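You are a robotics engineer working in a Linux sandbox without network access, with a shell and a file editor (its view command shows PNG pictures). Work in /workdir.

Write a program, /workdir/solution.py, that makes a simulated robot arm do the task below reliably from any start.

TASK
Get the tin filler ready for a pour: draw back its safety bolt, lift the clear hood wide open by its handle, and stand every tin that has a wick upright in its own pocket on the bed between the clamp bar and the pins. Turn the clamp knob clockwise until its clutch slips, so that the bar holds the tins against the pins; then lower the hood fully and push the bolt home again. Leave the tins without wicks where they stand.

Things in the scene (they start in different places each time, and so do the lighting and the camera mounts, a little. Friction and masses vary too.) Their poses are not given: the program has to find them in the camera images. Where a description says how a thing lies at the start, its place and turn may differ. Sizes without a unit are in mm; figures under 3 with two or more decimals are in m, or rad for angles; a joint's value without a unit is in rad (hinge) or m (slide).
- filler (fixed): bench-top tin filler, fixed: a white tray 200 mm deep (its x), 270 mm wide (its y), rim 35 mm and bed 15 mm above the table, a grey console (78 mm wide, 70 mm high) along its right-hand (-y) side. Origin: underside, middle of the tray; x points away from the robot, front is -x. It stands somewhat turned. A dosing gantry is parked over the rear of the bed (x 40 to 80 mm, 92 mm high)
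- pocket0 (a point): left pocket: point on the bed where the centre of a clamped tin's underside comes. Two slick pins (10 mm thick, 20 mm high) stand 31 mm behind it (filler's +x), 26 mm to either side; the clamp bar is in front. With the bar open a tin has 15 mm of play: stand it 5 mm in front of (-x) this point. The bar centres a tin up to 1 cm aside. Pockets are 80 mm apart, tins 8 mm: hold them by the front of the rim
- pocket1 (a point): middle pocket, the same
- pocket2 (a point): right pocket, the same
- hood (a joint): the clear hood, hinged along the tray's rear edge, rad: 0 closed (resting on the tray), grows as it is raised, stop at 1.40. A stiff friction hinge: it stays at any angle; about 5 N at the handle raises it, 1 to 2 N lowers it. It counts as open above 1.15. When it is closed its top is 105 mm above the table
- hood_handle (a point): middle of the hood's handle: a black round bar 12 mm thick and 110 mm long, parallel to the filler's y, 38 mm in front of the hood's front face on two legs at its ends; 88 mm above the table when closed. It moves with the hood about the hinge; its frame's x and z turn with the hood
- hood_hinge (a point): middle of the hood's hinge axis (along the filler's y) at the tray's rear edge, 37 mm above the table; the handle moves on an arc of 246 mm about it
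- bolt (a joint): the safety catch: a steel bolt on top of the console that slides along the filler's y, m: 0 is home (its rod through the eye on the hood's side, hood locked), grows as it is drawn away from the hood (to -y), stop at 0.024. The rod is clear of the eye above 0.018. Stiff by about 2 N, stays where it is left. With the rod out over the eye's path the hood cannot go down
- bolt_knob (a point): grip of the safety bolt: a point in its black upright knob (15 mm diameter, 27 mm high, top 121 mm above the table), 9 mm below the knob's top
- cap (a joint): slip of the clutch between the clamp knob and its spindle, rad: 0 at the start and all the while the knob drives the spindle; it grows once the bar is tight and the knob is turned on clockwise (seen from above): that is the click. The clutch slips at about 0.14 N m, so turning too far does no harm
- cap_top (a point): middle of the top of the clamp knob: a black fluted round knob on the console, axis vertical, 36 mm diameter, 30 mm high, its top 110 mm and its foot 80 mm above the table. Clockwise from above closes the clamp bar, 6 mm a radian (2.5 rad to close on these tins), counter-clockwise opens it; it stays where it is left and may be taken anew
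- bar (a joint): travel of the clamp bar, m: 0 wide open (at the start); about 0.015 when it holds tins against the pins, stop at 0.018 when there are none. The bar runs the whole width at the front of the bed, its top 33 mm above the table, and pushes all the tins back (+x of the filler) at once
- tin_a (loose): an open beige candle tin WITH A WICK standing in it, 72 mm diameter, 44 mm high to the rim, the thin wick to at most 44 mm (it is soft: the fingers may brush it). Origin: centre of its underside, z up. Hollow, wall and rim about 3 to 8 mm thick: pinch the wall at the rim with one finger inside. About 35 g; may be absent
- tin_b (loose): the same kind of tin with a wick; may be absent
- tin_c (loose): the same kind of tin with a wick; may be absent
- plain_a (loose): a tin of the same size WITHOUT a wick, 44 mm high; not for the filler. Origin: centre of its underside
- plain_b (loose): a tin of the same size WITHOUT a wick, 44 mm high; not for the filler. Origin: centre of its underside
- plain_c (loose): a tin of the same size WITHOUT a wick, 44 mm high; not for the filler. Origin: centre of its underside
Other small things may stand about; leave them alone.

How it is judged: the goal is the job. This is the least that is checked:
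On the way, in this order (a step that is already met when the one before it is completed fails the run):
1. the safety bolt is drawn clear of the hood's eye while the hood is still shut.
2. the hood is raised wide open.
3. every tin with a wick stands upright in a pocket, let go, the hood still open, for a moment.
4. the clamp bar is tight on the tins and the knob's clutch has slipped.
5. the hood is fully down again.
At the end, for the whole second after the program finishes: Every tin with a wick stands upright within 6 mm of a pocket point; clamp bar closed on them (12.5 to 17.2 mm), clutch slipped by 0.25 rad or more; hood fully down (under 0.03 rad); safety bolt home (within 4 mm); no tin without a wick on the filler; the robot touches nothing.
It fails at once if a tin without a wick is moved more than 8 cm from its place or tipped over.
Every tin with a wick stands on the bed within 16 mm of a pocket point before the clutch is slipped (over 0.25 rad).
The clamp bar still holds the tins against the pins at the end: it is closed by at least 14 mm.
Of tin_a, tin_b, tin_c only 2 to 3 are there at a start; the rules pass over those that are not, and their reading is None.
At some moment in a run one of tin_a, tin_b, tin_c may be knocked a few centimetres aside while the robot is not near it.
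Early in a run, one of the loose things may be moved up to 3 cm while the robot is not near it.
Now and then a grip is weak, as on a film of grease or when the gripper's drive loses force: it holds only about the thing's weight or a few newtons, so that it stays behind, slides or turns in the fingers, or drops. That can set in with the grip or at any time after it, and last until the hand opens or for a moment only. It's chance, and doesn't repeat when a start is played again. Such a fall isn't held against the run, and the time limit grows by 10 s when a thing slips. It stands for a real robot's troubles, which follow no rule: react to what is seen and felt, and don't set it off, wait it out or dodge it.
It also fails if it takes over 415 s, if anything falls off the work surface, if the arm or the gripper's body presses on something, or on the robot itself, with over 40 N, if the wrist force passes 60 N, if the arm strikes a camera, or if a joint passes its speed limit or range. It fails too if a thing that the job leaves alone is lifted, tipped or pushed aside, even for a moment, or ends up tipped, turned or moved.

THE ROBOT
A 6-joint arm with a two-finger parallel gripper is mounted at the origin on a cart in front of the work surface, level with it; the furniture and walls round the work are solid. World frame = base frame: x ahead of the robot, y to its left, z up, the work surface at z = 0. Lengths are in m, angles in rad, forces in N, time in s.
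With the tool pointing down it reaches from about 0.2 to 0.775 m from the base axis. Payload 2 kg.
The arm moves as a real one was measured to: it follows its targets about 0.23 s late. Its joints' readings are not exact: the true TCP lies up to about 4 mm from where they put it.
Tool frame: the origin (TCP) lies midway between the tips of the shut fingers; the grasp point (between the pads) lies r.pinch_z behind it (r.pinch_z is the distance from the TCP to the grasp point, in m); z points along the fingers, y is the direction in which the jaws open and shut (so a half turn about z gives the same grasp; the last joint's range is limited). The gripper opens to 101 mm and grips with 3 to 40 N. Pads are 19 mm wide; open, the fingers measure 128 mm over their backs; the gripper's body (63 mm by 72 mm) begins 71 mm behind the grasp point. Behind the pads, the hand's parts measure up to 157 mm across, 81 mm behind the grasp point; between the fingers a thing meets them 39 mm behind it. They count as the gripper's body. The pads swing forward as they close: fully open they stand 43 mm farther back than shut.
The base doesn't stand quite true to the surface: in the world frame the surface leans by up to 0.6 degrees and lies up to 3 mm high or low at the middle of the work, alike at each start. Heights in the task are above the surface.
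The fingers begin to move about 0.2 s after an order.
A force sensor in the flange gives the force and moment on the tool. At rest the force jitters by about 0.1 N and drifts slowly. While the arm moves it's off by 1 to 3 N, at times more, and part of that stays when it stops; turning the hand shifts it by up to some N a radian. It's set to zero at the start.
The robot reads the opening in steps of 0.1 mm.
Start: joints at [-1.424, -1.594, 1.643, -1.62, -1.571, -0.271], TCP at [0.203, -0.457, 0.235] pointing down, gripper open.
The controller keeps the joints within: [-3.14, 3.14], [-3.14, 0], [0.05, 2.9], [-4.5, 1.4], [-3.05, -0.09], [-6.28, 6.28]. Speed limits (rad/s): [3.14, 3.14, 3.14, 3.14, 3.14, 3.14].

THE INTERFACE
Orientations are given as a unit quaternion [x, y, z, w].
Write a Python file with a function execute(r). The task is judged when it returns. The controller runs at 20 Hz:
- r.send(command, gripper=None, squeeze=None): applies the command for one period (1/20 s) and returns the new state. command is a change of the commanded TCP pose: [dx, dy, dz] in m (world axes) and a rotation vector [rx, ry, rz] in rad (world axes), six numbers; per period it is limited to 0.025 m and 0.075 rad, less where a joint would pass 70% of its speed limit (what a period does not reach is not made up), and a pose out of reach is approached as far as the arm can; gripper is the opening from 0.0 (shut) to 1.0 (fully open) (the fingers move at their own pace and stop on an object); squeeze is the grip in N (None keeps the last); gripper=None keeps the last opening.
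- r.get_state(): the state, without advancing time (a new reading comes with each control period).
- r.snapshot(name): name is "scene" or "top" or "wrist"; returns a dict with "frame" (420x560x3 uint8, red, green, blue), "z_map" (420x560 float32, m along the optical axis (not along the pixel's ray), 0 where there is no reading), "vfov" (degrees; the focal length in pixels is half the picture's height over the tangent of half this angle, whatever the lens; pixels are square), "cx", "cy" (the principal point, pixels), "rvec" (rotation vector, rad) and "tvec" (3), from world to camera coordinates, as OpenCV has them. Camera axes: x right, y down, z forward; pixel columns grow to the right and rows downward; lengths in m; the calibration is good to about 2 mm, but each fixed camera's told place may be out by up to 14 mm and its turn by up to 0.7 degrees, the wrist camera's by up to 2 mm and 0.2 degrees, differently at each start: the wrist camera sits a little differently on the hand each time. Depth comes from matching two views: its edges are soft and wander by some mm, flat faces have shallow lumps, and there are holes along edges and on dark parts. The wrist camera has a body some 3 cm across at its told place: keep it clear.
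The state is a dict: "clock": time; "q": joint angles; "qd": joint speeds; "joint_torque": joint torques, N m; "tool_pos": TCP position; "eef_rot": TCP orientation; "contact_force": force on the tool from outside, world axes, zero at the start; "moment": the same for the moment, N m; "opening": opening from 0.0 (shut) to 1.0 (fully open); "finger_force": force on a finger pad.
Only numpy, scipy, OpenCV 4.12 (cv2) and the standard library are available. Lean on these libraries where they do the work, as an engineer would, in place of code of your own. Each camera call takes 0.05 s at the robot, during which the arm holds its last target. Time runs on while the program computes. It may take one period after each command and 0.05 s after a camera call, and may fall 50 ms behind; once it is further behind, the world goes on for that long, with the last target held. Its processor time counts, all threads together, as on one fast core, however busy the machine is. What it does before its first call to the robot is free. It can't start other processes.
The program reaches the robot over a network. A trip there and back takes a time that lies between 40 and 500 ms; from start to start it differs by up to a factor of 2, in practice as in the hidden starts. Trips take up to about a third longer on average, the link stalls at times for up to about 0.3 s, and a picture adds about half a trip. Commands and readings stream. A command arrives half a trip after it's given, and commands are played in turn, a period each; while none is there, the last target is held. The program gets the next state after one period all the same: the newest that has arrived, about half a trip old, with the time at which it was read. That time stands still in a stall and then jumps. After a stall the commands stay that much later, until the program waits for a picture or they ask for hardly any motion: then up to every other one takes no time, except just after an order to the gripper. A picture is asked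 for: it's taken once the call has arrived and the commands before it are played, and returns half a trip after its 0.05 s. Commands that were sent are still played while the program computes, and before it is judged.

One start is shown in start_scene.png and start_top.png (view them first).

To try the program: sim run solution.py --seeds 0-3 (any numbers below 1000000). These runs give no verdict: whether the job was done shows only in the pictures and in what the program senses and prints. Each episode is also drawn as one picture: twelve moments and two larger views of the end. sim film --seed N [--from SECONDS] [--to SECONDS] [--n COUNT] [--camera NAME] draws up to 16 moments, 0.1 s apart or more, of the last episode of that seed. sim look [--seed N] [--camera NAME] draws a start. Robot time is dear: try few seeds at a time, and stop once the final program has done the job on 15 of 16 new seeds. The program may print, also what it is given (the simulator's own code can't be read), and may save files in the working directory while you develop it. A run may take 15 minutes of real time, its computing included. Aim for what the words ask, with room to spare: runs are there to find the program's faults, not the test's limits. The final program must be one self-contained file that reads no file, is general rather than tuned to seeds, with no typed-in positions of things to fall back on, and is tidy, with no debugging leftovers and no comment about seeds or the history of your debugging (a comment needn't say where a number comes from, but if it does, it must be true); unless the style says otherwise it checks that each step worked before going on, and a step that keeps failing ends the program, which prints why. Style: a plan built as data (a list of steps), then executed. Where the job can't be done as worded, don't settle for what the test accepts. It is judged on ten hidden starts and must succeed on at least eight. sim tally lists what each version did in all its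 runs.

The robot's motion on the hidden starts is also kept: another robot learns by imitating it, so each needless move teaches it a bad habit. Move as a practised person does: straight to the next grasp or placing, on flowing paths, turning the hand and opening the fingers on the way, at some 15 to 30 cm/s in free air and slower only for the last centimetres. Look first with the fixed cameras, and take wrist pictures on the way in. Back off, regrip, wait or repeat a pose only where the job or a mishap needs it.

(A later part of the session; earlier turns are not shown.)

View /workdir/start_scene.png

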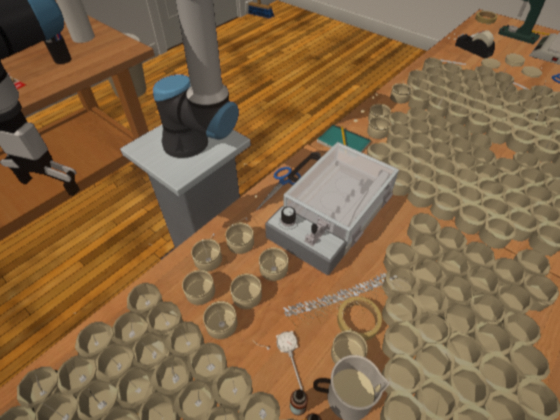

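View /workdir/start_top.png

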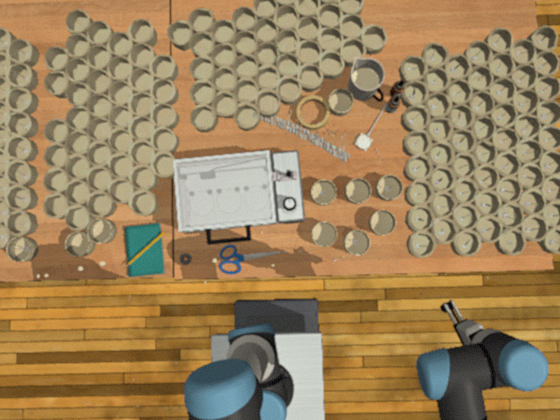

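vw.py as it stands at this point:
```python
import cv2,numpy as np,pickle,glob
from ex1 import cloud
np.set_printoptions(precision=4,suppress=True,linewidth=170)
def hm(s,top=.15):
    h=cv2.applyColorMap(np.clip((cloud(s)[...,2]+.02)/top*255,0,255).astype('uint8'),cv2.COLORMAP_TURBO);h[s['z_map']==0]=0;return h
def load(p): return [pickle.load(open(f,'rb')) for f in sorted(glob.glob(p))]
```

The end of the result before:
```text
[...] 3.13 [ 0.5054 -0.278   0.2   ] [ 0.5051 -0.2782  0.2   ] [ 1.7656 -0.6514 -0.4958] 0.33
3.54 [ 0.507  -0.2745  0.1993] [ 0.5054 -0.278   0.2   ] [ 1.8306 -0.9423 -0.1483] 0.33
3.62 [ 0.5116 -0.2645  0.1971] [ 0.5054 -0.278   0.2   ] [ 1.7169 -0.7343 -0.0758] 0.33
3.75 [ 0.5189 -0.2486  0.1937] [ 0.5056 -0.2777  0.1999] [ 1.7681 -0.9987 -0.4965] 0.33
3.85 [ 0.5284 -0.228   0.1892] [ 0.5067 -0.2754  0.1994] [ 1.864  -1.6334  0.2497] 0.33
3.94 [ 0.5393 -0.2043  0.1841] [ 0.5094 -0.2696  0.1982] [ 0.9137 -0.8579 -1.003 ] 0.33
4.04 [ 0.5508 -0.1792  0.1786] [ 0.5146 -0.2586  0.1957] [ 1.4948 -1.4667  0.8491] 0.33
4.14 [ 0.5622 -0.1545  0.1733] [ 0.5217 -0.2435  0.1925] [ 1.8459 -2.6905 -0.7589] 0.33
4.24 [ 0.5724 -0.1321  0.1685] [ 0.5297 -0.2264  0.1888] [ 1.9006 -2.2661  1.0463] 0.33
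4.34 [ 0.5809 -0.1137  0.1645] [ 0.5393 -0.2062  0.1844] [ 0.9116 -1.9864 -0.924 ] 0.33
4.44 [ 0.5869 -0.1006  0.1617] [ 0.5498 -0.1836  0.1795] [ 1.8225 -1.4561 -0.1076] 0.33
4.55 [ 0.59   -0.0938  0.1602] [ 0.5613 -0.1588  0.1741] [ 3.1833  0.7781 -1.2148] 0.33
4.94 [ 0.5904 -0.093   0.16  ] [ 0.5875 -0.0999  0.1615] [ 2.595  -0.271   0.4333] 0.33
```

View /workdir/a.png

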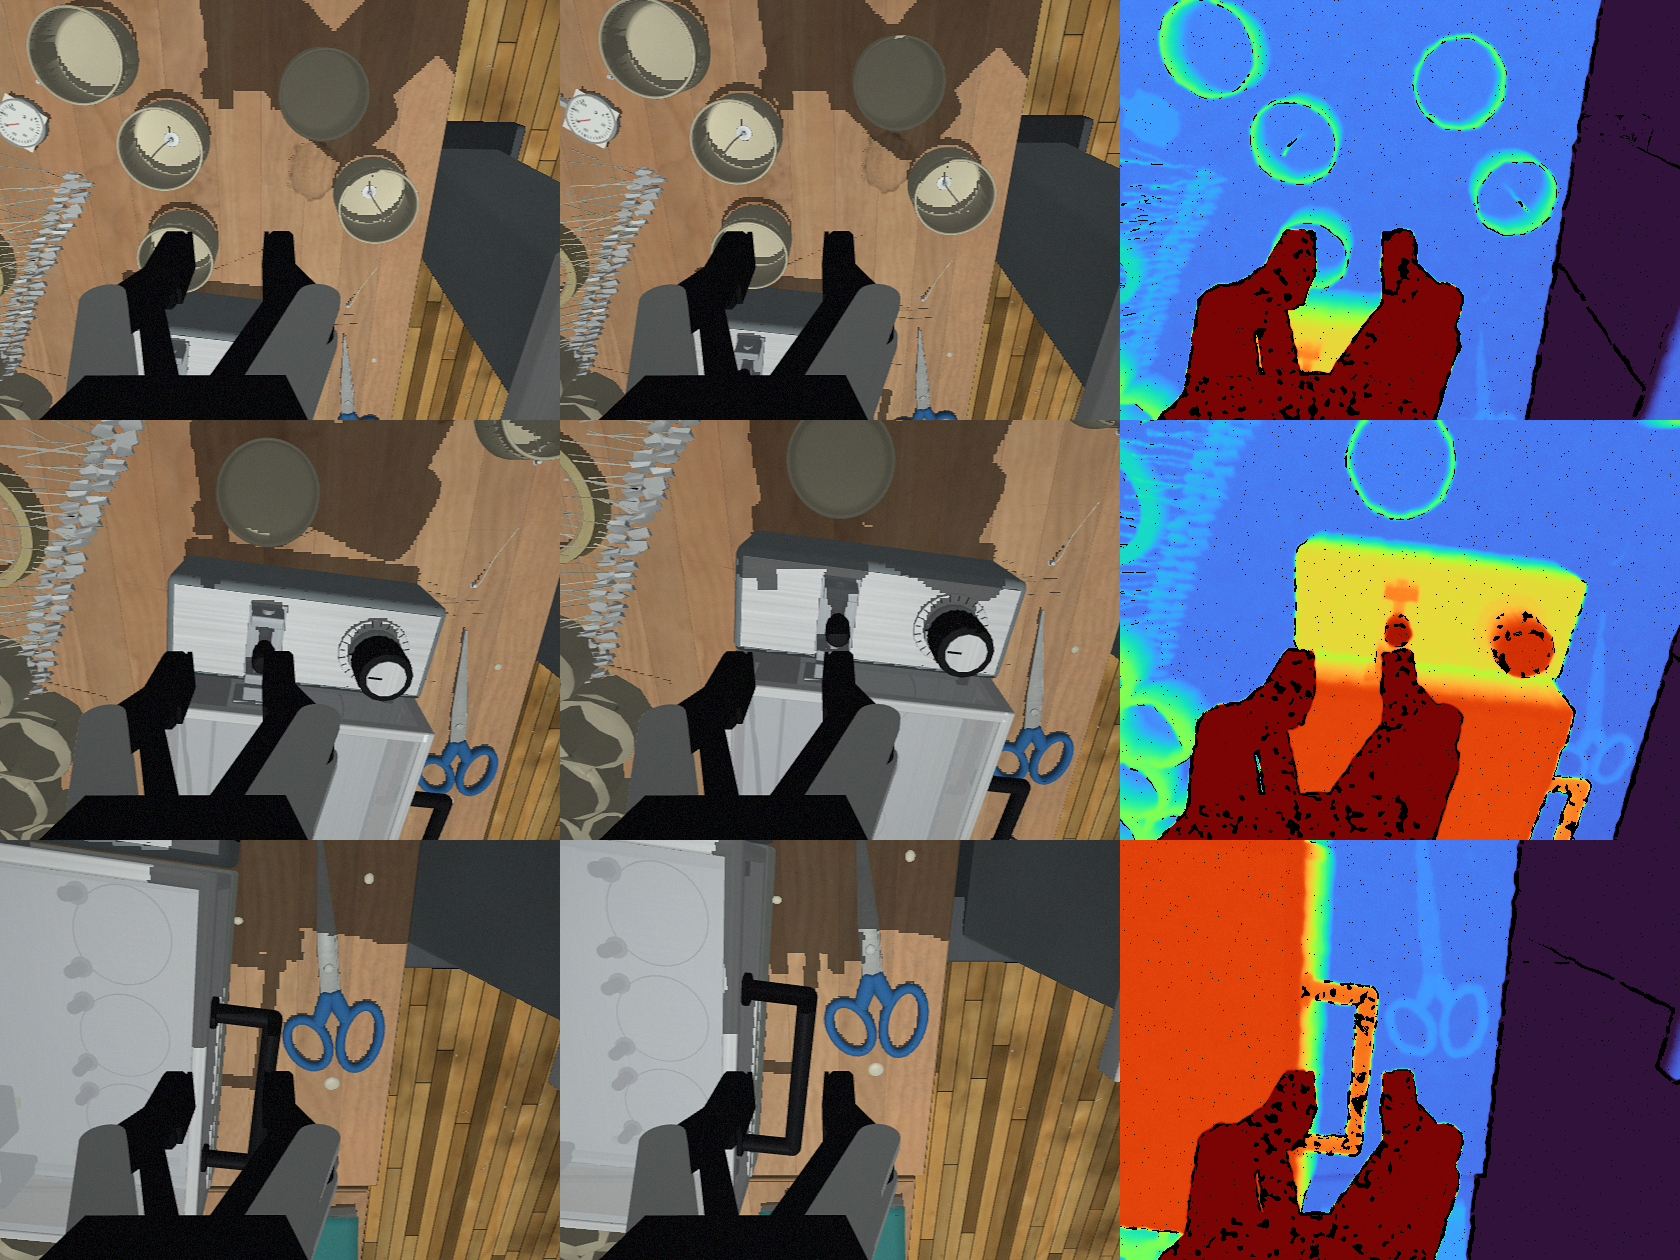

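```bash
cd /workdir; cat >> vw.py <<'E'
def proj(s,P):
    R=cv2.Rodrigues(s['rvec'])[0];f=210/np.tan(np.radians(s['vfov']/2));c=P@R.T+s['tvec']
    return np.stack([c[...,0]/c[...,2]*f+s['cx'],c[...,1]/c[...,2]*f+s['cy']],-1)
def plane(Q):
    A=np.c_[Q[:,0]-.5,Q[:,1],np.ones(len(Q))];k=np.ones(len(Q),bool)
    for t in (.006,.003,.002,.0015): c=np.linalg.lstsq(A[k],Q[k,2],rcond=None)[0];k=abs(A@c-Q[:,2])<t
    return c
def ray(s,uv,z):
    R=cv2.Rodrigues(s['rvec'])[0];f=210/np.tan(np.radians(s['vfov']/2));o=-R.T@s['tvec'];uv=np.atleast_2d(uv)
    d=np.c_[(uv[:,0]-s['cx'])/f,(uv[:,1]-s['cy'])/f,np.ones(len(uv))]@R
    return o+d*((z-o[2])/d[:,2])[:,None]
E
python3 -c "
from vw import *
D=load('data/e_*');ims=[]
for d in D:
  print('--')
  for i,s in enumerate(d['w']):
    P=cloud(s);Q=P[(abs(P[...,2])<.01)&(s['z_map']>0)];o=[plane(Q)]
    if i in(2,3):
      g=s['frame'].mean(2);z=P[...,2]
      o.append(np.median(z[abs(z-.07)<.008]))
      n,l,st,c=cv2.connectedComponentsWithStats(((abs(z-.11)<.008)&(g>50)).astype('uint8'))
      for k in range(1,n):
        if 500<st[k,4]<2500: o.append(P[l==k].mean(0))
      o.append(np.median(P[(abs(z-.12)<.004)&(g<40)],0))
    print(i,*o)
  ims.append(np.vstack([d['w'][i]['frame'][...,::-1] for i in (1,3)]))
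cv2.imwrite('a.png',np.vstack([np.hstack(ims[:3]),np.hstack(ims[3:])]))
"
```

View /workdir/a.png

```text
--
0 [ 0.0033 -0.0067  0.0017]
1 [ 0.0032 -0.0063  0.0018]
2 [ 0.0034 -0.0054  0.0015] 0.07123991855863485 [ 0.4884 -0.0745  0.112 ] [ 0.5698 -0.0922  0.1206]
3 [ 0.0036 -0.0057  0.0015] 0.07124300089865307 [ 0.4883 -0.0742  0.1119] [ 0.5671 -0.0909  0.1213]
4 [ 0.0029 -0.0044  0.0027]
5 [ 0.0034 -0.0044  0.003 ]
--
0 [ 0.0012 -0.007   0.0006]
1 [ 0.0011 -0.0065  0.0008]
2 [ 0.0014 -0.0051  0.0007] 0.0704266353215523 [ 0.5172 -0.0522  0.1117] [ 0.5258 -0.0706  0.1198]
3 [ 0.0015 -0.0049  0.0007] 0.0704628926970759 [ 0.5217 -0.0507  0.1114] [ 0.5985 -0.0549  0.1185]
4 [ 0.0025 -0.0036  0.0018]
5 [ 0.0042 -0.0041  0.0022]
--
0 [ 0.0021 -0.007   0.0017]
1 [ 0.0019 -0.0067  0.0019]
2 [ 0.0019 -0.0054  0.0019] 0.07162123794380247 [ 0.4935 -0.0856  0.1125] [ 0.5725 -0.0936  0.1213]
3 [ 0.0018 -0.0058  0.0019] 0.07158010895688131 [ 0.4935 -0.0853  0.1124] [ 0.5726 -0.0925  0.1214]
4 [ 0.0056 -0.0038  0.0034]
5 [ 0.0059 -0.0039  0.0036]
--
0 [-0.001  -0.0073  0.0004]
1 [-0.0011 -0.0068  0.0007]
2 [-0.0014 -0.0064  0.001 ] 0.07058925434423334 [ 0.4819 -0.0737  0.1112] [ 0.5588 -0.0933  0.1197]
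3 [-0.0014 -0.0069  0.0009] 0.07053795279279788 [ 0.4815 -0.0732  0.1113] [ 0.5584 -0.0924  0.1186]
4 [-0.0002 -0.0049  0.0018]
5 [ 0.001  -0.0054  0.0021]
--
0 [ 0.     -0.0079 -0.0013]
1 [-0.0002 -0.0074 -0.0011]
2 [-0.0005 -0.0062 -0.0008] 0.06891316629187198 [ 0.501  -0.0556  0.1101] [ 0.5978 -0.0002  0.1037] [ 0.5818 -0.0657  0.1189]
3 [-0.0006 -0.0069 -0.0008] 0.0689828874376757 [ 0.5031 -0.0524  0.1098] [ 0.5817 -0.0651  0.119 ]
4 [ 0.0001 -0.0049  0.0002]
5 [ 0.0016 -0.0052  0.0005]
--
0 [ 0.0014 -0.0066 -0.0017]
1 [ 0.0015 -0.0061 -0.0015]
2 [ 0.0014 -0.0052 -0.0015] 0.06841815603248208 [ 0.5    -0.0636  0.1091] [ 0.577  -0.0815  0.1177]
3 [ 0.0013 -0.0056 -0.0016] 0.06829953352572603 [ 0.5001 -0.0637  0.1093] [ 0.578  -0.0795  0.1185]
4 [ 0.0011 -0.0043 -0.0006]
5 [ 0.0016 -0.0041 -0.0004]
```

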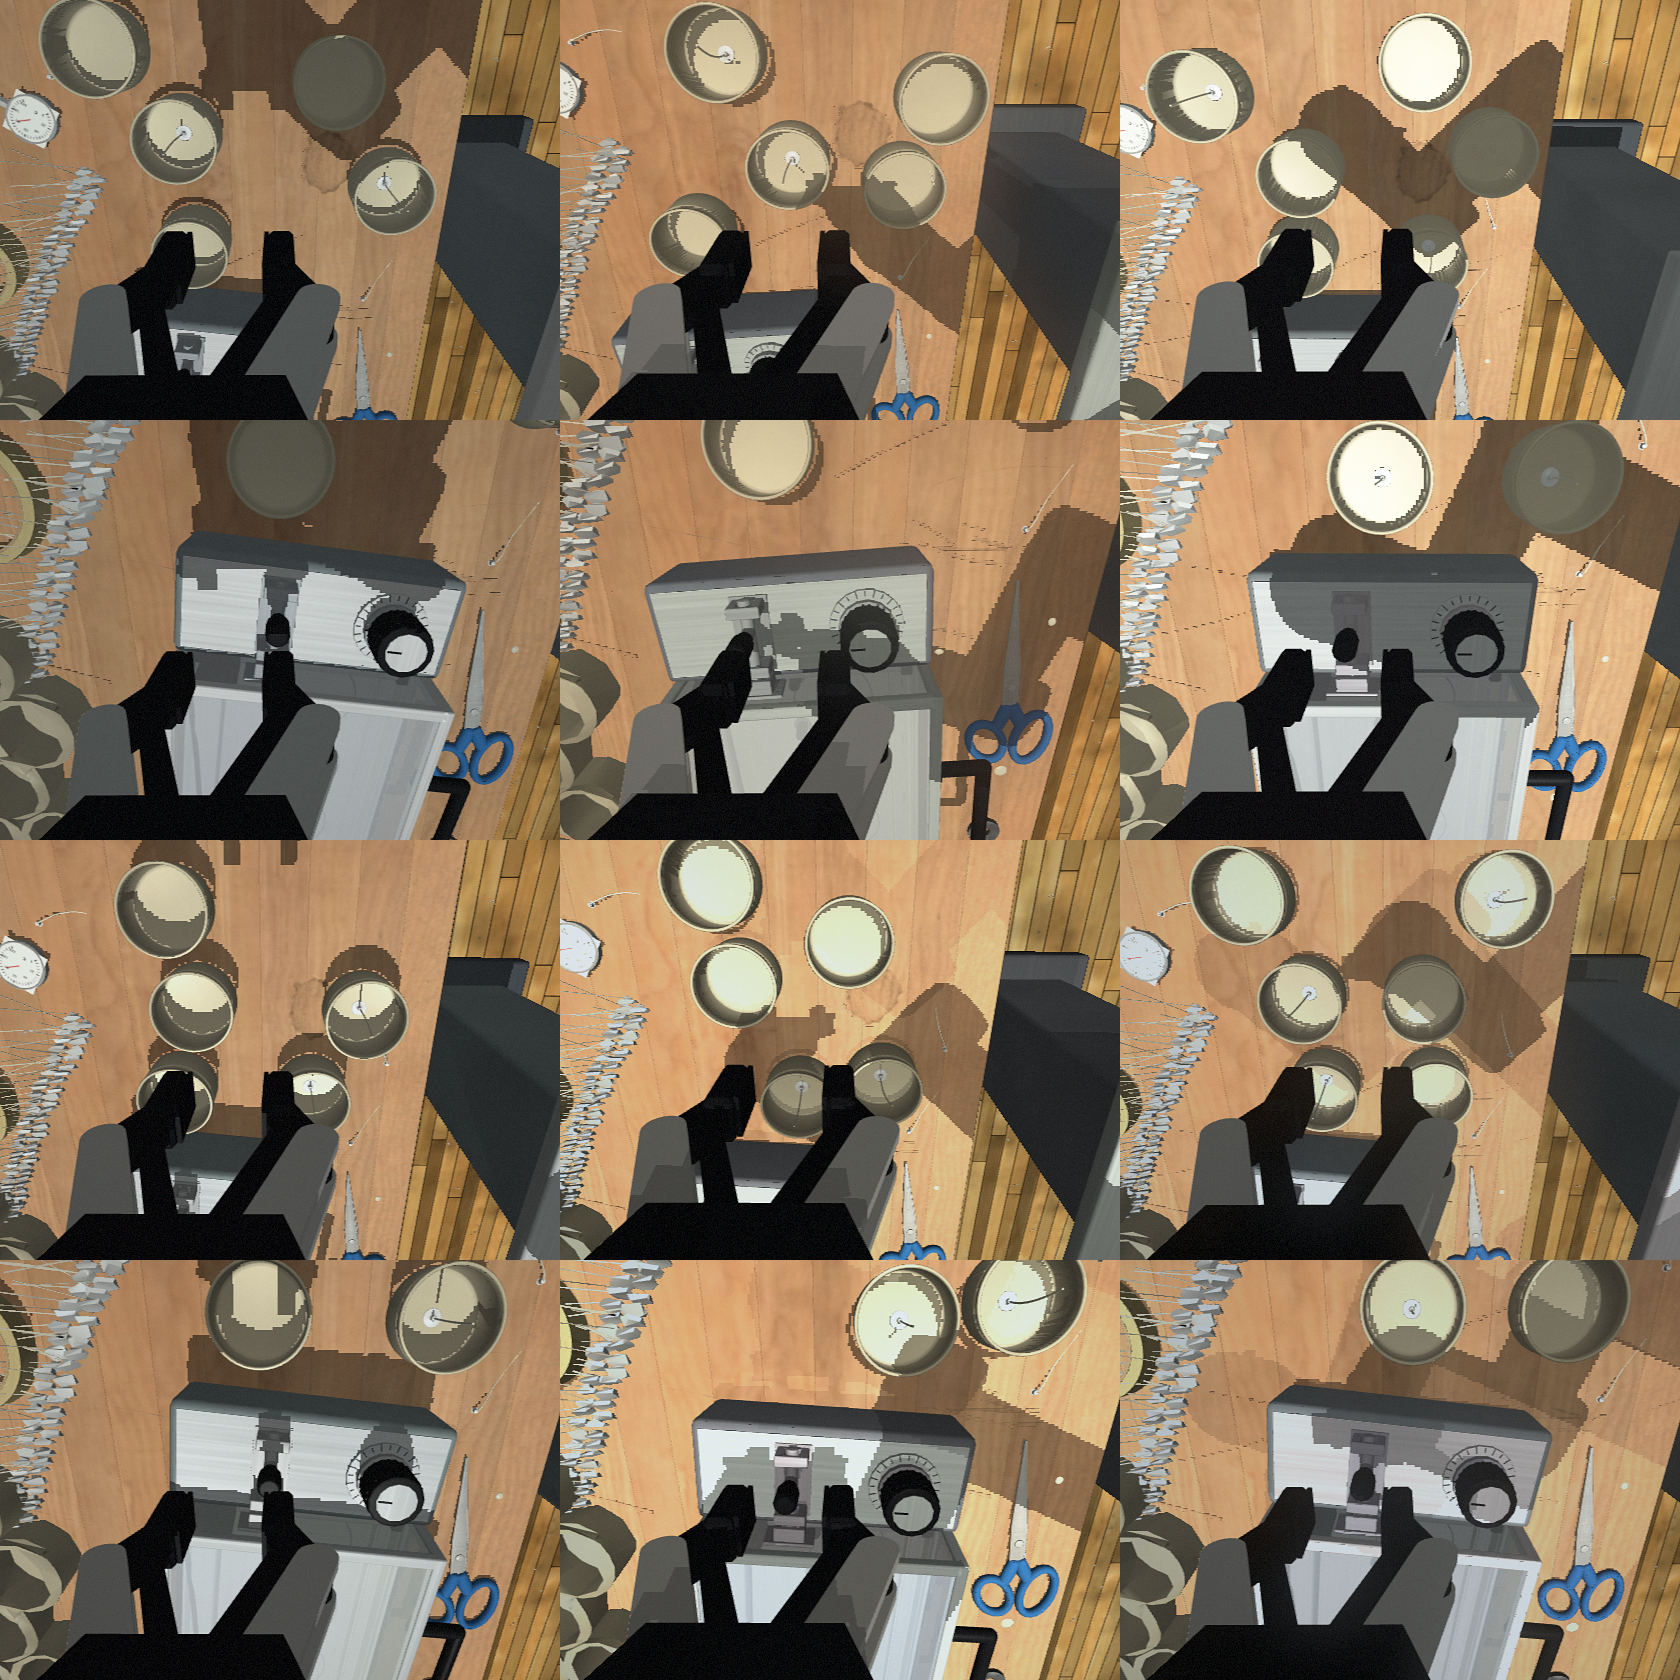

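```bash
cd /workdir; cat > geo.py <<'E'
from vw import *
D=load('data/e_*')
for j,d in enumerate(D):
    s=d['w'][3];P=cloud(s);z0=np.median(P[...,2][abs(P[...,2]-.07)<.008])-.07;z=P[...,2]-z0;g=s['frame'].mean(2)
    n,l,st,c=cv2.connectedComponentsWithStats(((abs(z-.11)<.004)&(g>50)).astype('uint8'))
    k=[k for k in range(1,n) if 500<st[k,4]<2500 and st[k,2]<60][0]
    cap=ray(s,[st[k,0]+st[k,2]/2-.5,st[k,1]+st[k,3]/2-.5],z0+.111)[0]
    m=(abs(z-.05)<.008)&(abs(P[...,0]-cap[0]-.06)<.07)&(abs(P[...,1]-cap[1]+.04)<.02)
    vx,vy,x0,y0=cv2.fitLine(P[m][:,:2].astype('float32'),cv2.DIST_HUBER,.001,1e-5,1e-5).ravel();yaw=np.arctan(vy/vx)
    R=np.array([[np.cos(yaw),-np.sin(yaw),0],[np.sin(yaw),np.cos(yaw),0],[0,0,1]]);o=np.r_[cap[:2],z0]
    L=(P-o)@R;print('yaw',yaw,'side',np.median(L[m],0),'bolt',np.median(L[(abs(z-.12)<.004)&(g<40)&(L[...,0]>.05)],0))
    L=(cloud(d['w'][5])-o)@R;m=(abs(L[...,2]-.09)<.008)&(L[...,0]<-.06)&(abs(L[...,1]-.175)<.04);print('  handle',np.median(L[m],0),np.polyfit(L[m][:,1],L[m][:,0],1))
    if j==2:
        def ortho(s,h,x0,y0):
            v,u=np.mgrid[:800,:800];Q=np.dstack([x0+u*.0003,y0+v*.0003,np.full(u.shape,h)])@R.T+o
            im=cv2.remap(s['frame'][...,::-1].copy(),proj(s,Q).astype('float32'),None,cv2.INTER_CUBIC);im=(255*(im/255)**.7).astype('uint8')
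            for t in range(0,240,20):
                p=int(t/.3);im[p,::4]=(0,0,255);im[::4,p]=(0,0,255)
                cv2.putText(im,str(round(x0*1e3+t)),(p,12),0,.4,(255,0,0));cv2.putText(im,str(round(y0*1e3+t)),(0,p),0,.4,(255,0,0))
            return im
        cv2.imwrite('a.png',np.vstack([np.hstack([ortho(s,.07,-.06,-.1),ortho(s,.12,-.06,-.1)]),np.hstack([ortho(d['w'][5],.088,-.12,.04),ortho(d['w'][5],.015,-.06,.02)])]))
E
python3 geo.py
```

View /workdir/a.png

```text
yaw -0.12667963 side [ 0.0669 -0.0388  0.0504] bolt [ 0.0803 -0.0061  0.1202]
  handle [-0.0846  0.1658  0.0929] [-0.0076 -0.0838]
yaw 0.07933901 side [ 0.0554 -0.0391  0.0503] bolt [ 0.0764 -0.0109  0.118 ]
  handle [-0.0852  0.1693  0.0929] [-0.0008 -0.0849]
yaw -0.008490433 side [ 0.0608 -0.0382  0.0504] bolt [ 0.0789 -0.0061  0.1199]
  handle [-0.0864  0.1731  0.093 ] [-0.0008 -0.0861]
yaw -0.113704905 side [ 0.0664 -0.0399  0.0505] bolt [ 0.0785 -0.0107  0.1182]
  handle [-0.0869  0.1711  0.0928] [-0.0085 -0.0854]
yaw -0.07275054 side [ 0.0637 -0.0388  0.0502] bolt [ 0.0788 -0.0068  0.1198]
  handle [-0.0867  0.1728  0.0927] [-0.0113 -0.0845]
yaw -0.1185953 side [ 0.0683 -0.0381  0.0502] bolt [ 0.079  -0.0061  0.1201]
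  handle [-0.086   0.1717  0.0928] [-0.0073 -0.0847]
```

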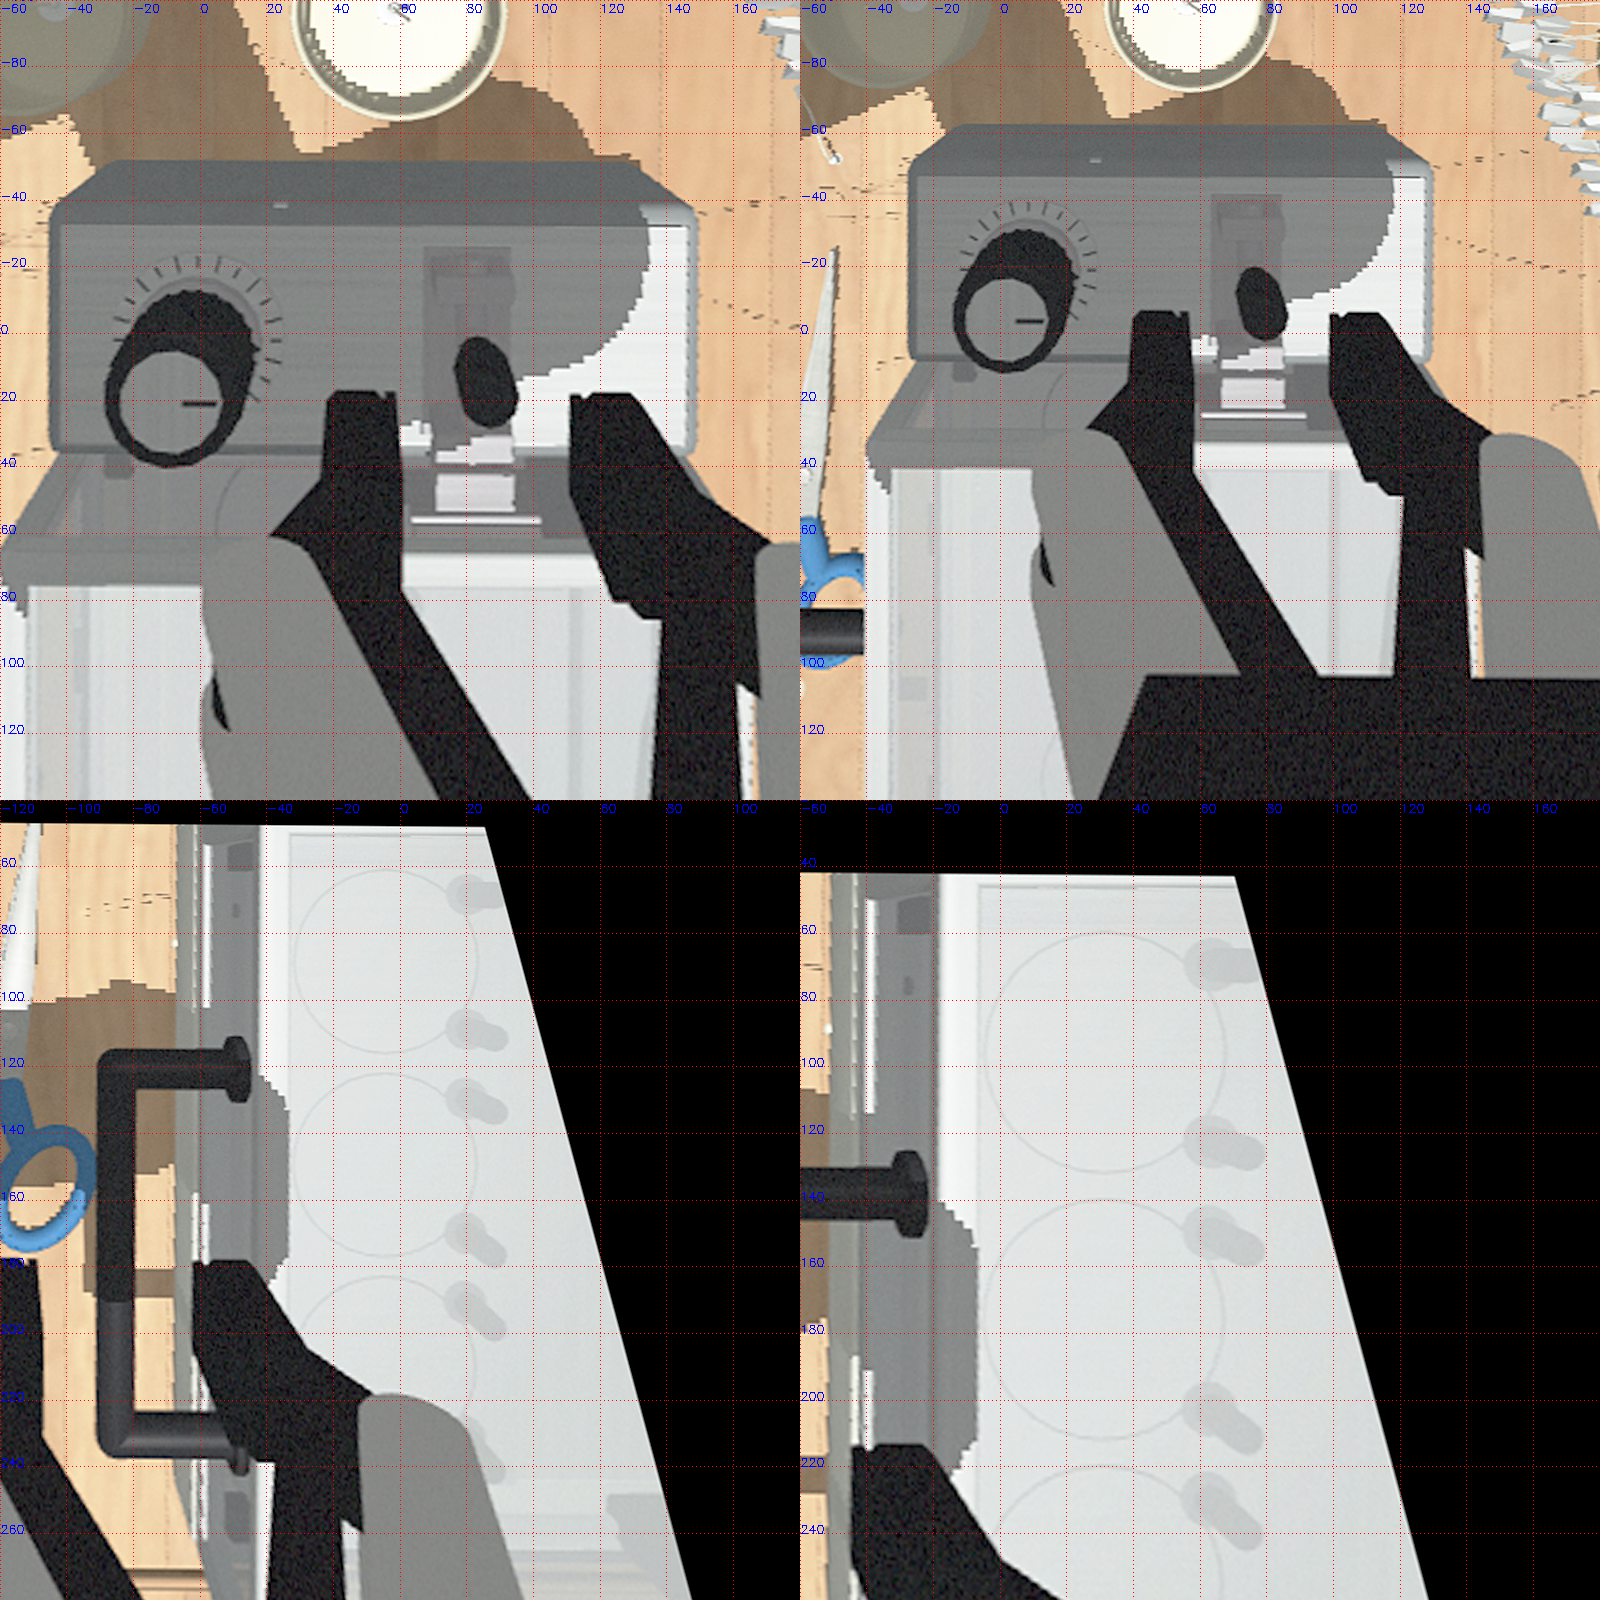

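```bash
cd /workdir; cat > p1.py <<'E'
"""Get the tin filler ready for a pour: unbolt, open, load the wick tins, clamp, close, bolt."""
from dataclasses import dataclass

import cv2
import numpy as np
from scipy.spatial.transform import Rotation

cv2.setNumThreads(1)

# The filler, in its own frame (m); heights are above the table.
BODY_LOW, BODY_HIGH = np.array([-0.100, -0.214]), np.array([0.100, 0.135])
BED, CONSOLE_TOP = 0.015, 0.070
POCKETS = np.array([[-0.020, 0.080], [-0.020, 0.0], [-0.020, -0.080]])
CAP = np.array([-0.052, -0.175, 0.110])
BOLT = np.array([0.028, -0.180, 0.1075])  # middle of the bolt's knob when home
BOLT_TRAVEL = 0.024
HANDLE = np.array([-0.138, 0.0, 0.088])  # with the hood shut
HINGE = np.array([0.1027, 0.0, 0.037])
HOOD_OPEN = 1.32
RIM_RADIUS, TIN_HEIGHT = 0.035, 0.044


class StepFailed(Exception):
    """A step could not be done; the message says why."""


def unit(angle):
    return np.stack([np.cos(angle), np.sin(angle)], axis=-1)


def wrap(angle, period=2 * np.pi):
    return (angle + period / 2) % period - period / 2


def norm(v):
    return np.linalg.norm(v, axis=-1)


# ---------------------------------------------------------------- perception

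class View:
    """One picture, with a world point and a height above the table for each pixel."""

    def __init__(self, shot, table=None):
        self.rgb, self.depth = shot["frame"], shot["z_map"]
        self.grey = cv2.cvtColor(self.rgb, cv2.COLOR_RGB2GRAY)
        rows, cols = self.depth.shape
        self.focal = rows / 2 / np.tan(np.radians(shot["vfov"] / 2))
        self.centre = np.array([shot["cx"], shot["cy"]])
        self.rot = cv2.Rodrigues(np.asarray(shot["rvec"], float))[0]
        self.eye = -self.rot.T @ np.asarray(shot["tvec"], float)
        u = np.float32((np.arange(cols) - self.centre[0]) / self.focal)
        v = np.float32((np.arange(rows) - self.centre[1]) / self.focal)
        seen = cv2.merge([self.depth * u, self.depth * v[:, None], self.depth])
        self.points = cv2.transform(seen, np.c_[self.rot.T, self.eye])
        self.table = self.fit_table() if table is None else table
        a, b, c = self.table
        self.height = cv2.transform(self.points, np.array([[-a, -b, 1, -c]]))
        self.height[self.depth <= 0] = -1

    def fit_table(self):
        """The table as z = a x + b y + c."""
        p = self.points[::4, ::4].reshape(-1, 3)
        red, green, _ = np.float32(self.rgb[::4, ::4].reshape(-1, 3)).T
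        p = np.float64(p[(abs(p[:, 2]) < 0.04) & (red > 1.2 * green)])
        if len(p) < 100:
            raise StepFailed("the table is not in view")
        terms = np.c_[p[:, :2], np.ones(len(p))]
        plane = np.array([0, 0, np.median(p[:, 2])])
        for band in (0.02, 0.01, 0.006, 0.004):
            near = abs(terms @ plane - p[:, 2]) < band
            plane = np.linalg.lstsq(terms[near], p[near, 2], rcond=None)[0]
        return plane

    def slab(self, low, high):
        """Rows of x, y and height for the points between two heights."""
        inside = (self.height > low) & (self.height < high)
        return np.c_[self.points[inside][:, :2], self.height[inside]]

    def project(self, xy, height):
        """Pixels and depths of places at a height above the table."""
        xy = np.atleast_2d(xy)
        seen = (np.c_[xy, xy @ self.table[:2] + self.table[2] + height] - self.eye) @ self.rot.T
        return seen[:, :2] / seen[:, 2:] * self.focal + self.centre, seen[:, 2]

    def unproject(self, pixels, height):
        """Places at a height above the table that the pixels show."""
        pixels = np.atleast_2d(pixels)
        rays = np.c_[(pixels - self.centre) / self.focal, np.ones(len(pixels))] @ self.rot
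        normal = np.r_[-self.table[:2], 1]
        reach = (height + self.table[2] - normal @ self.eye) / (rays @ normal)
        return (self.eye + rays * reach[:, None])[:, :2]

    def sample(self, image, xy, height):
        """An image's values at such places; 0 outside the picture."""
        pixels = np.float32(self.project(xy, height)[0])[None]
        return np.float32(cv2.remap(image, pixels, None, cv2.INTER_NEAREST)[0])

    def unhidden(self, xy, height):
        """Which of such places are in the picture with nothing in front of them."""
        return self.sample(self.depth, xy, height) > self.project(xy, height)[1] * 0.975


@dataclass
class Filler:
    xy: np.ndarray
    yaw: float
    table: np.ndarray

    @property
    def axes(self):
        return unit(np.array([self.yaw, self.yaw + np.pi / 2]))

    def local(self, xy):
        return (np.asarray(xy)[..., :2] - self.xy) @ self.axes.T

    def place(self, local):
        return np.asarray(local)[..., :2] @ self.axes + self.xy

    def above(self, xy, height):
        return np.r_[xy[:2], xy[:2] @ self.table[:2] + self.table[2] + height]

    def world(self, local):
        return self.above(self.place(local), local[2])

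    def covers(self, xy, margin=0.0):
        p = self.local(xy)
        return np.all((p > BODY_LOW - margin) & (p < BODY_HIGH + margin), axis=-1)


@dataclass(eq=False)
class Tin:
    xy: np.ndarray
    rim: float  # height of the rim above the table
    tab: float  # how much bluer the middle of the floor is than the rest; nan when hidden


def blobs(mask, least):
    """Pixel lists of a mask's connected parts, largest first."""
    _, labels, stats, _ = cv2.connectedComponentsWithStats(np.uint8(mask), connectivity=4)
    areas = stats[1:, cv2.CC_STAT_AREA]
    return [cv2.findNonZero(np.uint8(labels == i + 1))[:, 0] for i in np.argsort(-areas) if areas[i] >= least]


def find_filler(view):
    """Rough pose of the shut filler: the raised block of its size in the overhead picture."""
    raised = cv2.medianBlur(np.uint8((view.height > 0.055) & (view.height < 0.135)), 5)
    for blob in blobs(cv2.morphologyEx(raised, cv2.MORPH_OPEN, np.ones((15, 15))), 4000):
        xy = view.unproject(cv2.convexHull(blob)[:, 0], 0.09)
        centre, size, degrees = cv2.minAreaRect(np.float32(xy))
        if np.all(abs(np.sort(size) - (BODY_HIGH - BODY_LOW)) < 0.04):
            yaw = wrap(np.radians(degrees) + (np.pi / 2 if size[0] > size[1] else 0), np.pi)
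            filler = Filler(np.array(centre), yaw, np.zeros(3))
            filler.xy = filler.place(-(BODY_LOW + BODY_HIGH) / 2)
            return filler
    raise StepFailed("the filler is not in the overhead picture")


def find_cap(view, filler):
    """Centre of the bright disc on the clamp knob and the heading of its pointer."""
    guess = filler.place(CAP)
    top = view.slab(CAP[2] - 0.002, CAP[2] + 0.004)
    level = (abs(view.height - CAP[2]) < 0.01) | (view.depth <= 0)
    for blob in blobs(level & (cv2.medianBlur(view.grey, 3) > 42), 300):
        outline = view.unproject(cv2.convexHull(blob)[:, 0], CAP[2] + 0.0005)
        centre, radius = cv2.minEnclosingCircle(np.float32(outline * 1000))
        centre, radius = np.array(centre) / 1000, radius / 1000
        filled = cv2.contourArea(np.float32(outline)) / (np.pi * radius ** 2)
        if norm(centre - guess) < 0.06 and 0.011 < radius < 0.015 and filled > 0.85:
            headings = np.radians(np.arange(360))
            shade = sum(view.sample(view.grey, centre + r * unit(headings), CAP[2]) for r in np.linspace(0.005, 0.01, 6))
            return centre, headings[np.argmin(shade)]
    raise StepFailed("the clamp knob is not in view")


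def refine_filler(view, rough):
    """Exact pose from a wrist picture: the clamp knob gives the place, the console's side the turn."""
    cap, _ = find_cap(view, rough)
    filler = Filler(rough.xy + cap - rough.place(CAP), rough.yaw, view.table)
    side = view.slab(0.050, 0.062)[:, :2]
    side = side[np.all(abs(filler.local(side) - [0, BODY_LOW[1]]) < [0.08, 0.012], axis=1)]
    if len(side) < 60:
        raise StepFailed("the console's side is not in view")
    dx, dy = cv2.fitLine(side, cv2.DIST_HUBER, 0.001, 1e-5, 1e-5).ravel()[:2]
    filler.yaw += wrap(np.arctan2(dy, dx) - filler.yaw, np.pi)
    filler.xy = filler.xy + cap - filler.place(CAP)
    return filler


def find_bolt(view, filler):
    """Place of the bolt's knob, from the middle of its black silhouette."""
    black = cv2.morphologyEx(np.uint8(cv2.medianBlur(view.grey, 3) < 42), cv2.MORPH_OPEN, np.ones((5, 5)))
    for blob in blobs(black, 150):
        xy = view.unproject(blob.mean(axis=0), BOLT[2])[0]
        area = len(blob) * (view.project(xy, BOLT[2])[1][0] / view.focal) ** 2
        aside, along = filler.local(xy) - BOLT[:2]
        if abs(aside) < 0.008 and -BOLT_TRAVEL - 0.008 < along < 0.008 and 2e-4 < area < 5e-4:
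            return xy
    raise StepFailed("the bolt's knob is not in view")


def ring_centres(xy, least):
    """Centres of rings of a tin's size among some points, best first."""
    cell, half = 0.003, 14
    if len(xy) < 20:
        return []
    corner = xy.min(axis=0) - half * cell
    cells = np.int32(np.round((xy - corner) / cell))
    grid = np.zeros(cells.max(axis=0) + half + 1, np.float32)
    grid[cells[:, 0], cells[:, 1]] = 1
    radius = np.hypot(*np.mgrid[-half:half + 1, -half:half + 1]) * cell
    ring, hollow = abs(radius - RIM_RADIUS) < cell, radius < 0.026
    score = cv2.filter2D(grid, -1, ring / ring.sum() - 2 * hollow / hollow.sum(), borderType=cv2.BORDER_CONSTANT)
    centres = []
    while True:
        _, best, _, spot = cv2.minMaxLoc(score)
        if best < least:
            return centres
        centres.append(corner + np.array(spot[::-1]) * cell)
        cv2.circle(score, spot, round(0.06 / cell), 0, -1)


def fit_rim(points, centre, bands):
    """Centre of the circle of a tin's size through the nearby points, and those points."""
    points = points[norm(points[:, :2] - centre) < RIM_RADIUS + 0.015]
    for band in bands:
        rim = points[abs(norm(points[:, :2] - centre) - RIM_RADIUS) < band]
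        spokes = rim[:, :2] - centre
        radii = norm(spokes)
        centre = centre + np.linalg.lstsq(spokes / radii[:, None], radii - RIM_RADIUS, rcond=None)[0]
    return centre, rim


def tab_contrast(view, xy, floor):
    """A wick stands on a steel tab, which is bluer than the beige floor in light and in shadow."""
    grid = np.mgrid[-0.018:0.0181:0.0015, -0.018:0.0181:0.0015].reshape(2, -1).T
    red, green, blue = view.sample(view.rgb, xy + grid, floor).T
    blueness = 2 * blue / (red + green + 1)
    seen, radius = view.unhidden(xy + grid, floor), norm(grid)
    middle, around = radius < 0.008, (radius > 0.012) & (radius < 0.02)
    if seen[middle].mean() < 0.6 or seen[around].mean() < 0.3:
        return np.nan
    return np.percentile(blueness[middle & seen], 75) - np.median(blueness[around & seen])


def find_tins_overhead(view, filler):
    """Upright tins on the table within the arm's reach."""
    points = view.slab(0.016, 0.07)
    points = points[(norm(points[:, :2]) < 0.82) & ~filler.covers(points, 0.005)]
    tins = []
    for centre in ring_centres(points[:, :2], 0.4):
        centre, rim = fit_rim(points, centre, (0.008, 0.008))
        tins.append(Tin(centre, np.percentile(rim[:, 2], 75), tab_contrast(view, centre, 0.004)))
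    return tins


def find_tins(view, base):
    """Upright tins standing at a given height, in a wrist picture."""
    points = view.slab(base + TIN_HEIGHT - 0.010, base + TIN_HEIGHT + 0.02)
    tins = []
    for centre in ring_centres(points[:, :2], 0.25):
        centre, rim = fit_rim(points, centre, (0.005, 0.004, 0.003))
        top = np.percentile(rim[:, 2], 85)
        tins.append(Tin(centre, top, tab_contrast(view, centre, base + 0.004)))
    return tins
E
cat > t1.py <<'E'
from vw import *
from p1 import *
import time
for d in load('data/e_*'):
    t=time.time();v=View(d['top']);f=find_filler(v);T=find_tins_overhead(v,f);print('---',f,time.time()-t,len(T))
    T.sort(key=lambda t:t.rim)
    for t in T[:10]:print('  top',t.xy,round(t.rim,4),round(t.tab,3))
    t=time.time();w=View(d['w'][3]);print(time.time()-t)
    try:
        F=refine_filler(w,f);print(F,find_cap(w,F),time.time()-t);print(F.local(find_bolt(w,F)))
    except StepFailed as e: print(e)
    for t in find_tins(View(d['w'][1],w.table),0):print('  w',t.xy,round(t.rim,4),round(t.tab,3))
for d in load('data/g_*'):
    w=View(d['wrist'],np.zeros(3));print(find_tins(w,0), np.percentile(w.slab(.03,.09)[:,2],99))
E
python3 t1.py
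```

```text
--- Filler(xy=array([0.5682, 0.0958]), yaw=np.float64(-0.1376406872507836), table=array([0., 0., 0.])) 0.12030386924743652 21
  top [ 0.4389 -0.3338] 0.0215 0.003
  top [ 0.7881 -0.1536] 0.0216 0.014
  top [ 0.6273 -0.3611] 0.0225 0.007
  top [0.441  0.5328] 0.0302 0.003
  top [0.4789 0.4736] 0.0308 0.004
  top [0.765  0.0982] 0.0359 -0.005
  top [0.5507 0.3434] 0.0383 0.007
  top [0.588 0.403] 0.0396 0.003
  top [0.7265 0.2827] 0.0397 0.006
  top [0.5133 0.5273] 0.0398 0.005
0.03162407875061035
Filler(xy=array([0.5625, 0.0927]), yaw=np.float64(-0.1282728612422943), table=array([ 0.0038, -0.0051, -0.0004])) (array([ 0.4885, -0.0742]), np.float64(6.213372137099813)) 0.05430912971496582
[ 0.0277 -0.1791]
  w [ 0.6249 -0.3607] 0.0411 0.006
  w [ 0.38   -0.2406] 0.0404 0.169
  w [ 0.568  -0.2892] 0.0403 0.17
  w [ 0.4341 -0.3355] 0.0407 0.008
  w [ 0.5647 -0.1821] 0.04 0.002
  w [ 0.7503 -0.02  ] 0.0437 0.012
  w [ 0.6349 -0.2935] 0.0407 0.02
--- Filler(xy=array([0.5479, 0.1477]), yaw=np.float64(0.07969839960484859), table=array([0., 0., 0.])) 0.07197403907775879 23
  top [ 0.5381 -0.3132] 0.0217 0.165
  top [ 0.7708 -0.1396] 0.0226 0.025
  top [0.4202 0.5554] 0.0284 0.004
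  top [0.4551 0.4905] 0.0331 0.006
  top [0.5696 0.4251] 0.0384 0.003
  top [0.7748 0.0575] 0.0393 0.008
  top [0.6033 0.3603] 0.0399 0.005
  top [0.4924 0.5495] 0.0401 0.004
  top [0.7101 0.3018] 0.0402 0.003
  top [0.6002 0.487 ] 0.0408 0.007
0.005736589431762695
the clamp knob is not in view
  w [ 0.3983 -0.219 ] 0.0402 0.004
  w [ 0.5518 -0.3299] 0.041 0.163
  w [ 0.373  -0.2959] 0.0407 0.005
  w [ 0.4997 -0.2384] 0.04 0.166
  w [ 0.5936 -0.1665] 0.0398 0.003
  w [0.7877 0.0356] 0.0468 nan
  w [ 0.514  -0.1248] 0.0598 0.011
  w [ 0.5658 -0.2254] 0.0401 0.011
--- Filler(xy=array([0.5459, 0.0827]), yaw=np.float64(-0.012212724126885455), table=array([0., 0., 0.])) 0.06992888450622559 25
  top [ 0.4355 -0.3729] 0.0203 0.011
  top [0.43  0.522] 0.0294 0.007
  top [0.7831 0.1528] 0.0338 0.007
  top [0.4667 0.4588] 0.0346 0.005
  top [0.7802 0.0279] 0.0399 0.002
  top [ 0.3999 -0.4579] 0.0409 0.089
  top [0.719  0.2696] 0.041 0.004
  top [0.6487 0.2696] 0.041 0.008
  top [ 0.474  -0.4594] 0.0412 0.107
  top [0.5389 0.333 ] 0.0413 0.005
0.0045468807220458984
Filler(xy=array([0.5468, 0.0894]), yaw=np.float64(-0.0059441206976771355), table=array([ 0.0023, -0.0046,  0.0007])) (array([ 0.4938, -0.0852]), np.float64(0.03490658503988659)) 0.020232677459716797
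[ 0.0279 -0.1791]
  w [ 0.5425 -0.2689] 0.0401 0.009
  w [ 0.3753 -0.2879] 0.0405 0.008
  w [ 0.4359 -0.3611] 0.0403 0.004
  w [ 0.6182 -0.3359] 0.0409 0.143
  w [ 0.5536 -0.1823] 0.0398 nan
  w [ 0.4965 -0.2196] 0.0399 -0.005
--- Filler(xy=array([0.562 , 0.1012]), yaw=np.float64(-0.11371178538225735), table=array([0., 0., 0.])) 0.06928825378417969 23
  top [0.4424 0.539 ] 0.0287 0.047
  top [0.4745 0.4766] 0.0313 0.042
  top [0.7694 0.1067] 0.0368 -0.003
  top [0.6601 0.2874] 0.0389 0.005
  top [ 0.4079 -0.4439] 0.0394 0.114
  top [0.5505 0.3479] 0.0401 0.009
  top [0.7273 0.2847] 0.0402 0.019
  top [0.554  0.4706] 0.0406 0.007
  top [ 0.5523 -0.4438] 0.0407 0.103
  top [ 0.4097 -0.5656] 0.0408 -0.003
0.005028247833251953
the clamp knob is not in view
  w [ 0.5424 -0.2693] 0.0394 0.01
  w [ 0.5578 -0.351 ] 0.0403 0.004
  w [ 0.3919 -0.2619] 0.0399 0.166
  w [ 0.5667 -0.1805] 0.039 nan
--- Filler(xy=array([0.5686, 0.1235]), yaw=np.float64(-0.06858452071086507), table=array([0., 0., 0.])) 0.0704646110534668 23
  top [ 0.5619 -0.3595] 0.0218 0.019
  top [0.4363 0.5392] 0.0279 0.017
  top [0.468  0.4714] 0.031 0.027
  top [0.7852 0.0353] 0.0371 0.004
  top [0.5459 0.3452] 0.0383 0.009
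  top [ 0.3986 -0.4469] 0.0389 0.034
  top [0.5053 0.5342] 0.0394 0.011
  top [0.6136 0.3456] 0.0404 0.004
  top [ 0.5361 -0.4502] 0.0407 0.088
  top [ 0.6106 -0.4493] 0.041 0.148
0.004653215408325195
Filler(xy=array([0.5676, 0.1186]), yaw=np.float64(-0.07111524790525436), table=array([ 0.0001, -0.0051, -0.0008])) (array([ 0.5033, -0.0523]), np.float64(0.0)) 0.019346237182617188
[ 0.028  -0.1792]
  w [ 0.5526 -0.2783] 0.0401 0.013
  w [ 0.4564 -0.3134] 0.0398 0.013
  w [ 0.5647 -0.3592] 0.0408 0.01
  w [ 0.5031 -0.1631] 0.0395 0.16
  w [ 0.4232 -0.1764] 0.0393 0.16
--- Filler(xy=array([0.5629, 0.1129]), yaw=np.float64(-0.1124506454480505), table=array([0., 0., 0.])) 0.08155512809753418 28
  top [ 0.5468 -0.2633] 0.0201 0.051
  top [ 0.3738 -0.3457] 0.0214 0.07
  top [ 0.5833 -0.3462] 0.0235 0.017
  top [0.4234 0.5392] 0.03 0.002
  top [0.4579 0.4787] 0.0334 0.02
  top [0.5013 0.4216] 0.0349 0.012
  top [0.7471 0.2296] 0.0359 0.013
  top [ 0.3582 -0.5013] 0.0385 0.005
  top [ 0.3872 -0.4409] 0.0394 0.031
  top [0.7765 0.0405] 0.0398 0.01
0.004875659942626953
the clamp knob is not in view
  w [ 0.5956 -0.354 ] 0.0411 0.009
  w [ 0.389  -0.3515] 0.0411 0.098
  w [ 0.4505 -0.2688] 0.0402 0.006
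  w [ 0.5563 -0.2684] 0.0399 0.214
  w [ 0.548 -0.176] 0.0397 0.173
  w [ 0.5033 -0.2259] 0.0399 0.008
[Tin(xy=array([ 0.3707, -0.2976]), rim=np.float32(0.042424582), tab=np.float32(0.002649188)), Tin(xy=array([ 0.3967, -0.4504]), rim=np.float32(0.050596714), tab=np.float32(0.14950627)), Tin(xy=array([ 0.3982, -0.221 ]), rim=np.float32(0.041454256), tab=nan)] 0.052453887
[Tin(xy=array([ 0.3953, -0.4515]), rim=np.float32(0.052302245), tab=nan), Tin(xy=array([ 0.3784, -0.2432]), rim=np.float32(0.042857915), tab=nan), Tin(xy=array([ 0.3723, -0.3076]), rim=np.float32(0.042366758), tab=np.float32(0.01108253)), Tin(xy=array([ 0.3861, -0.3868]), rim=np.float32(0.052586433), tab=np.float32(0.0041193366)), Tin(xy=array([ 0.4323, -0.3379]), rim=np.float32(0.043322455), tab=nan)] 0.0541812
```

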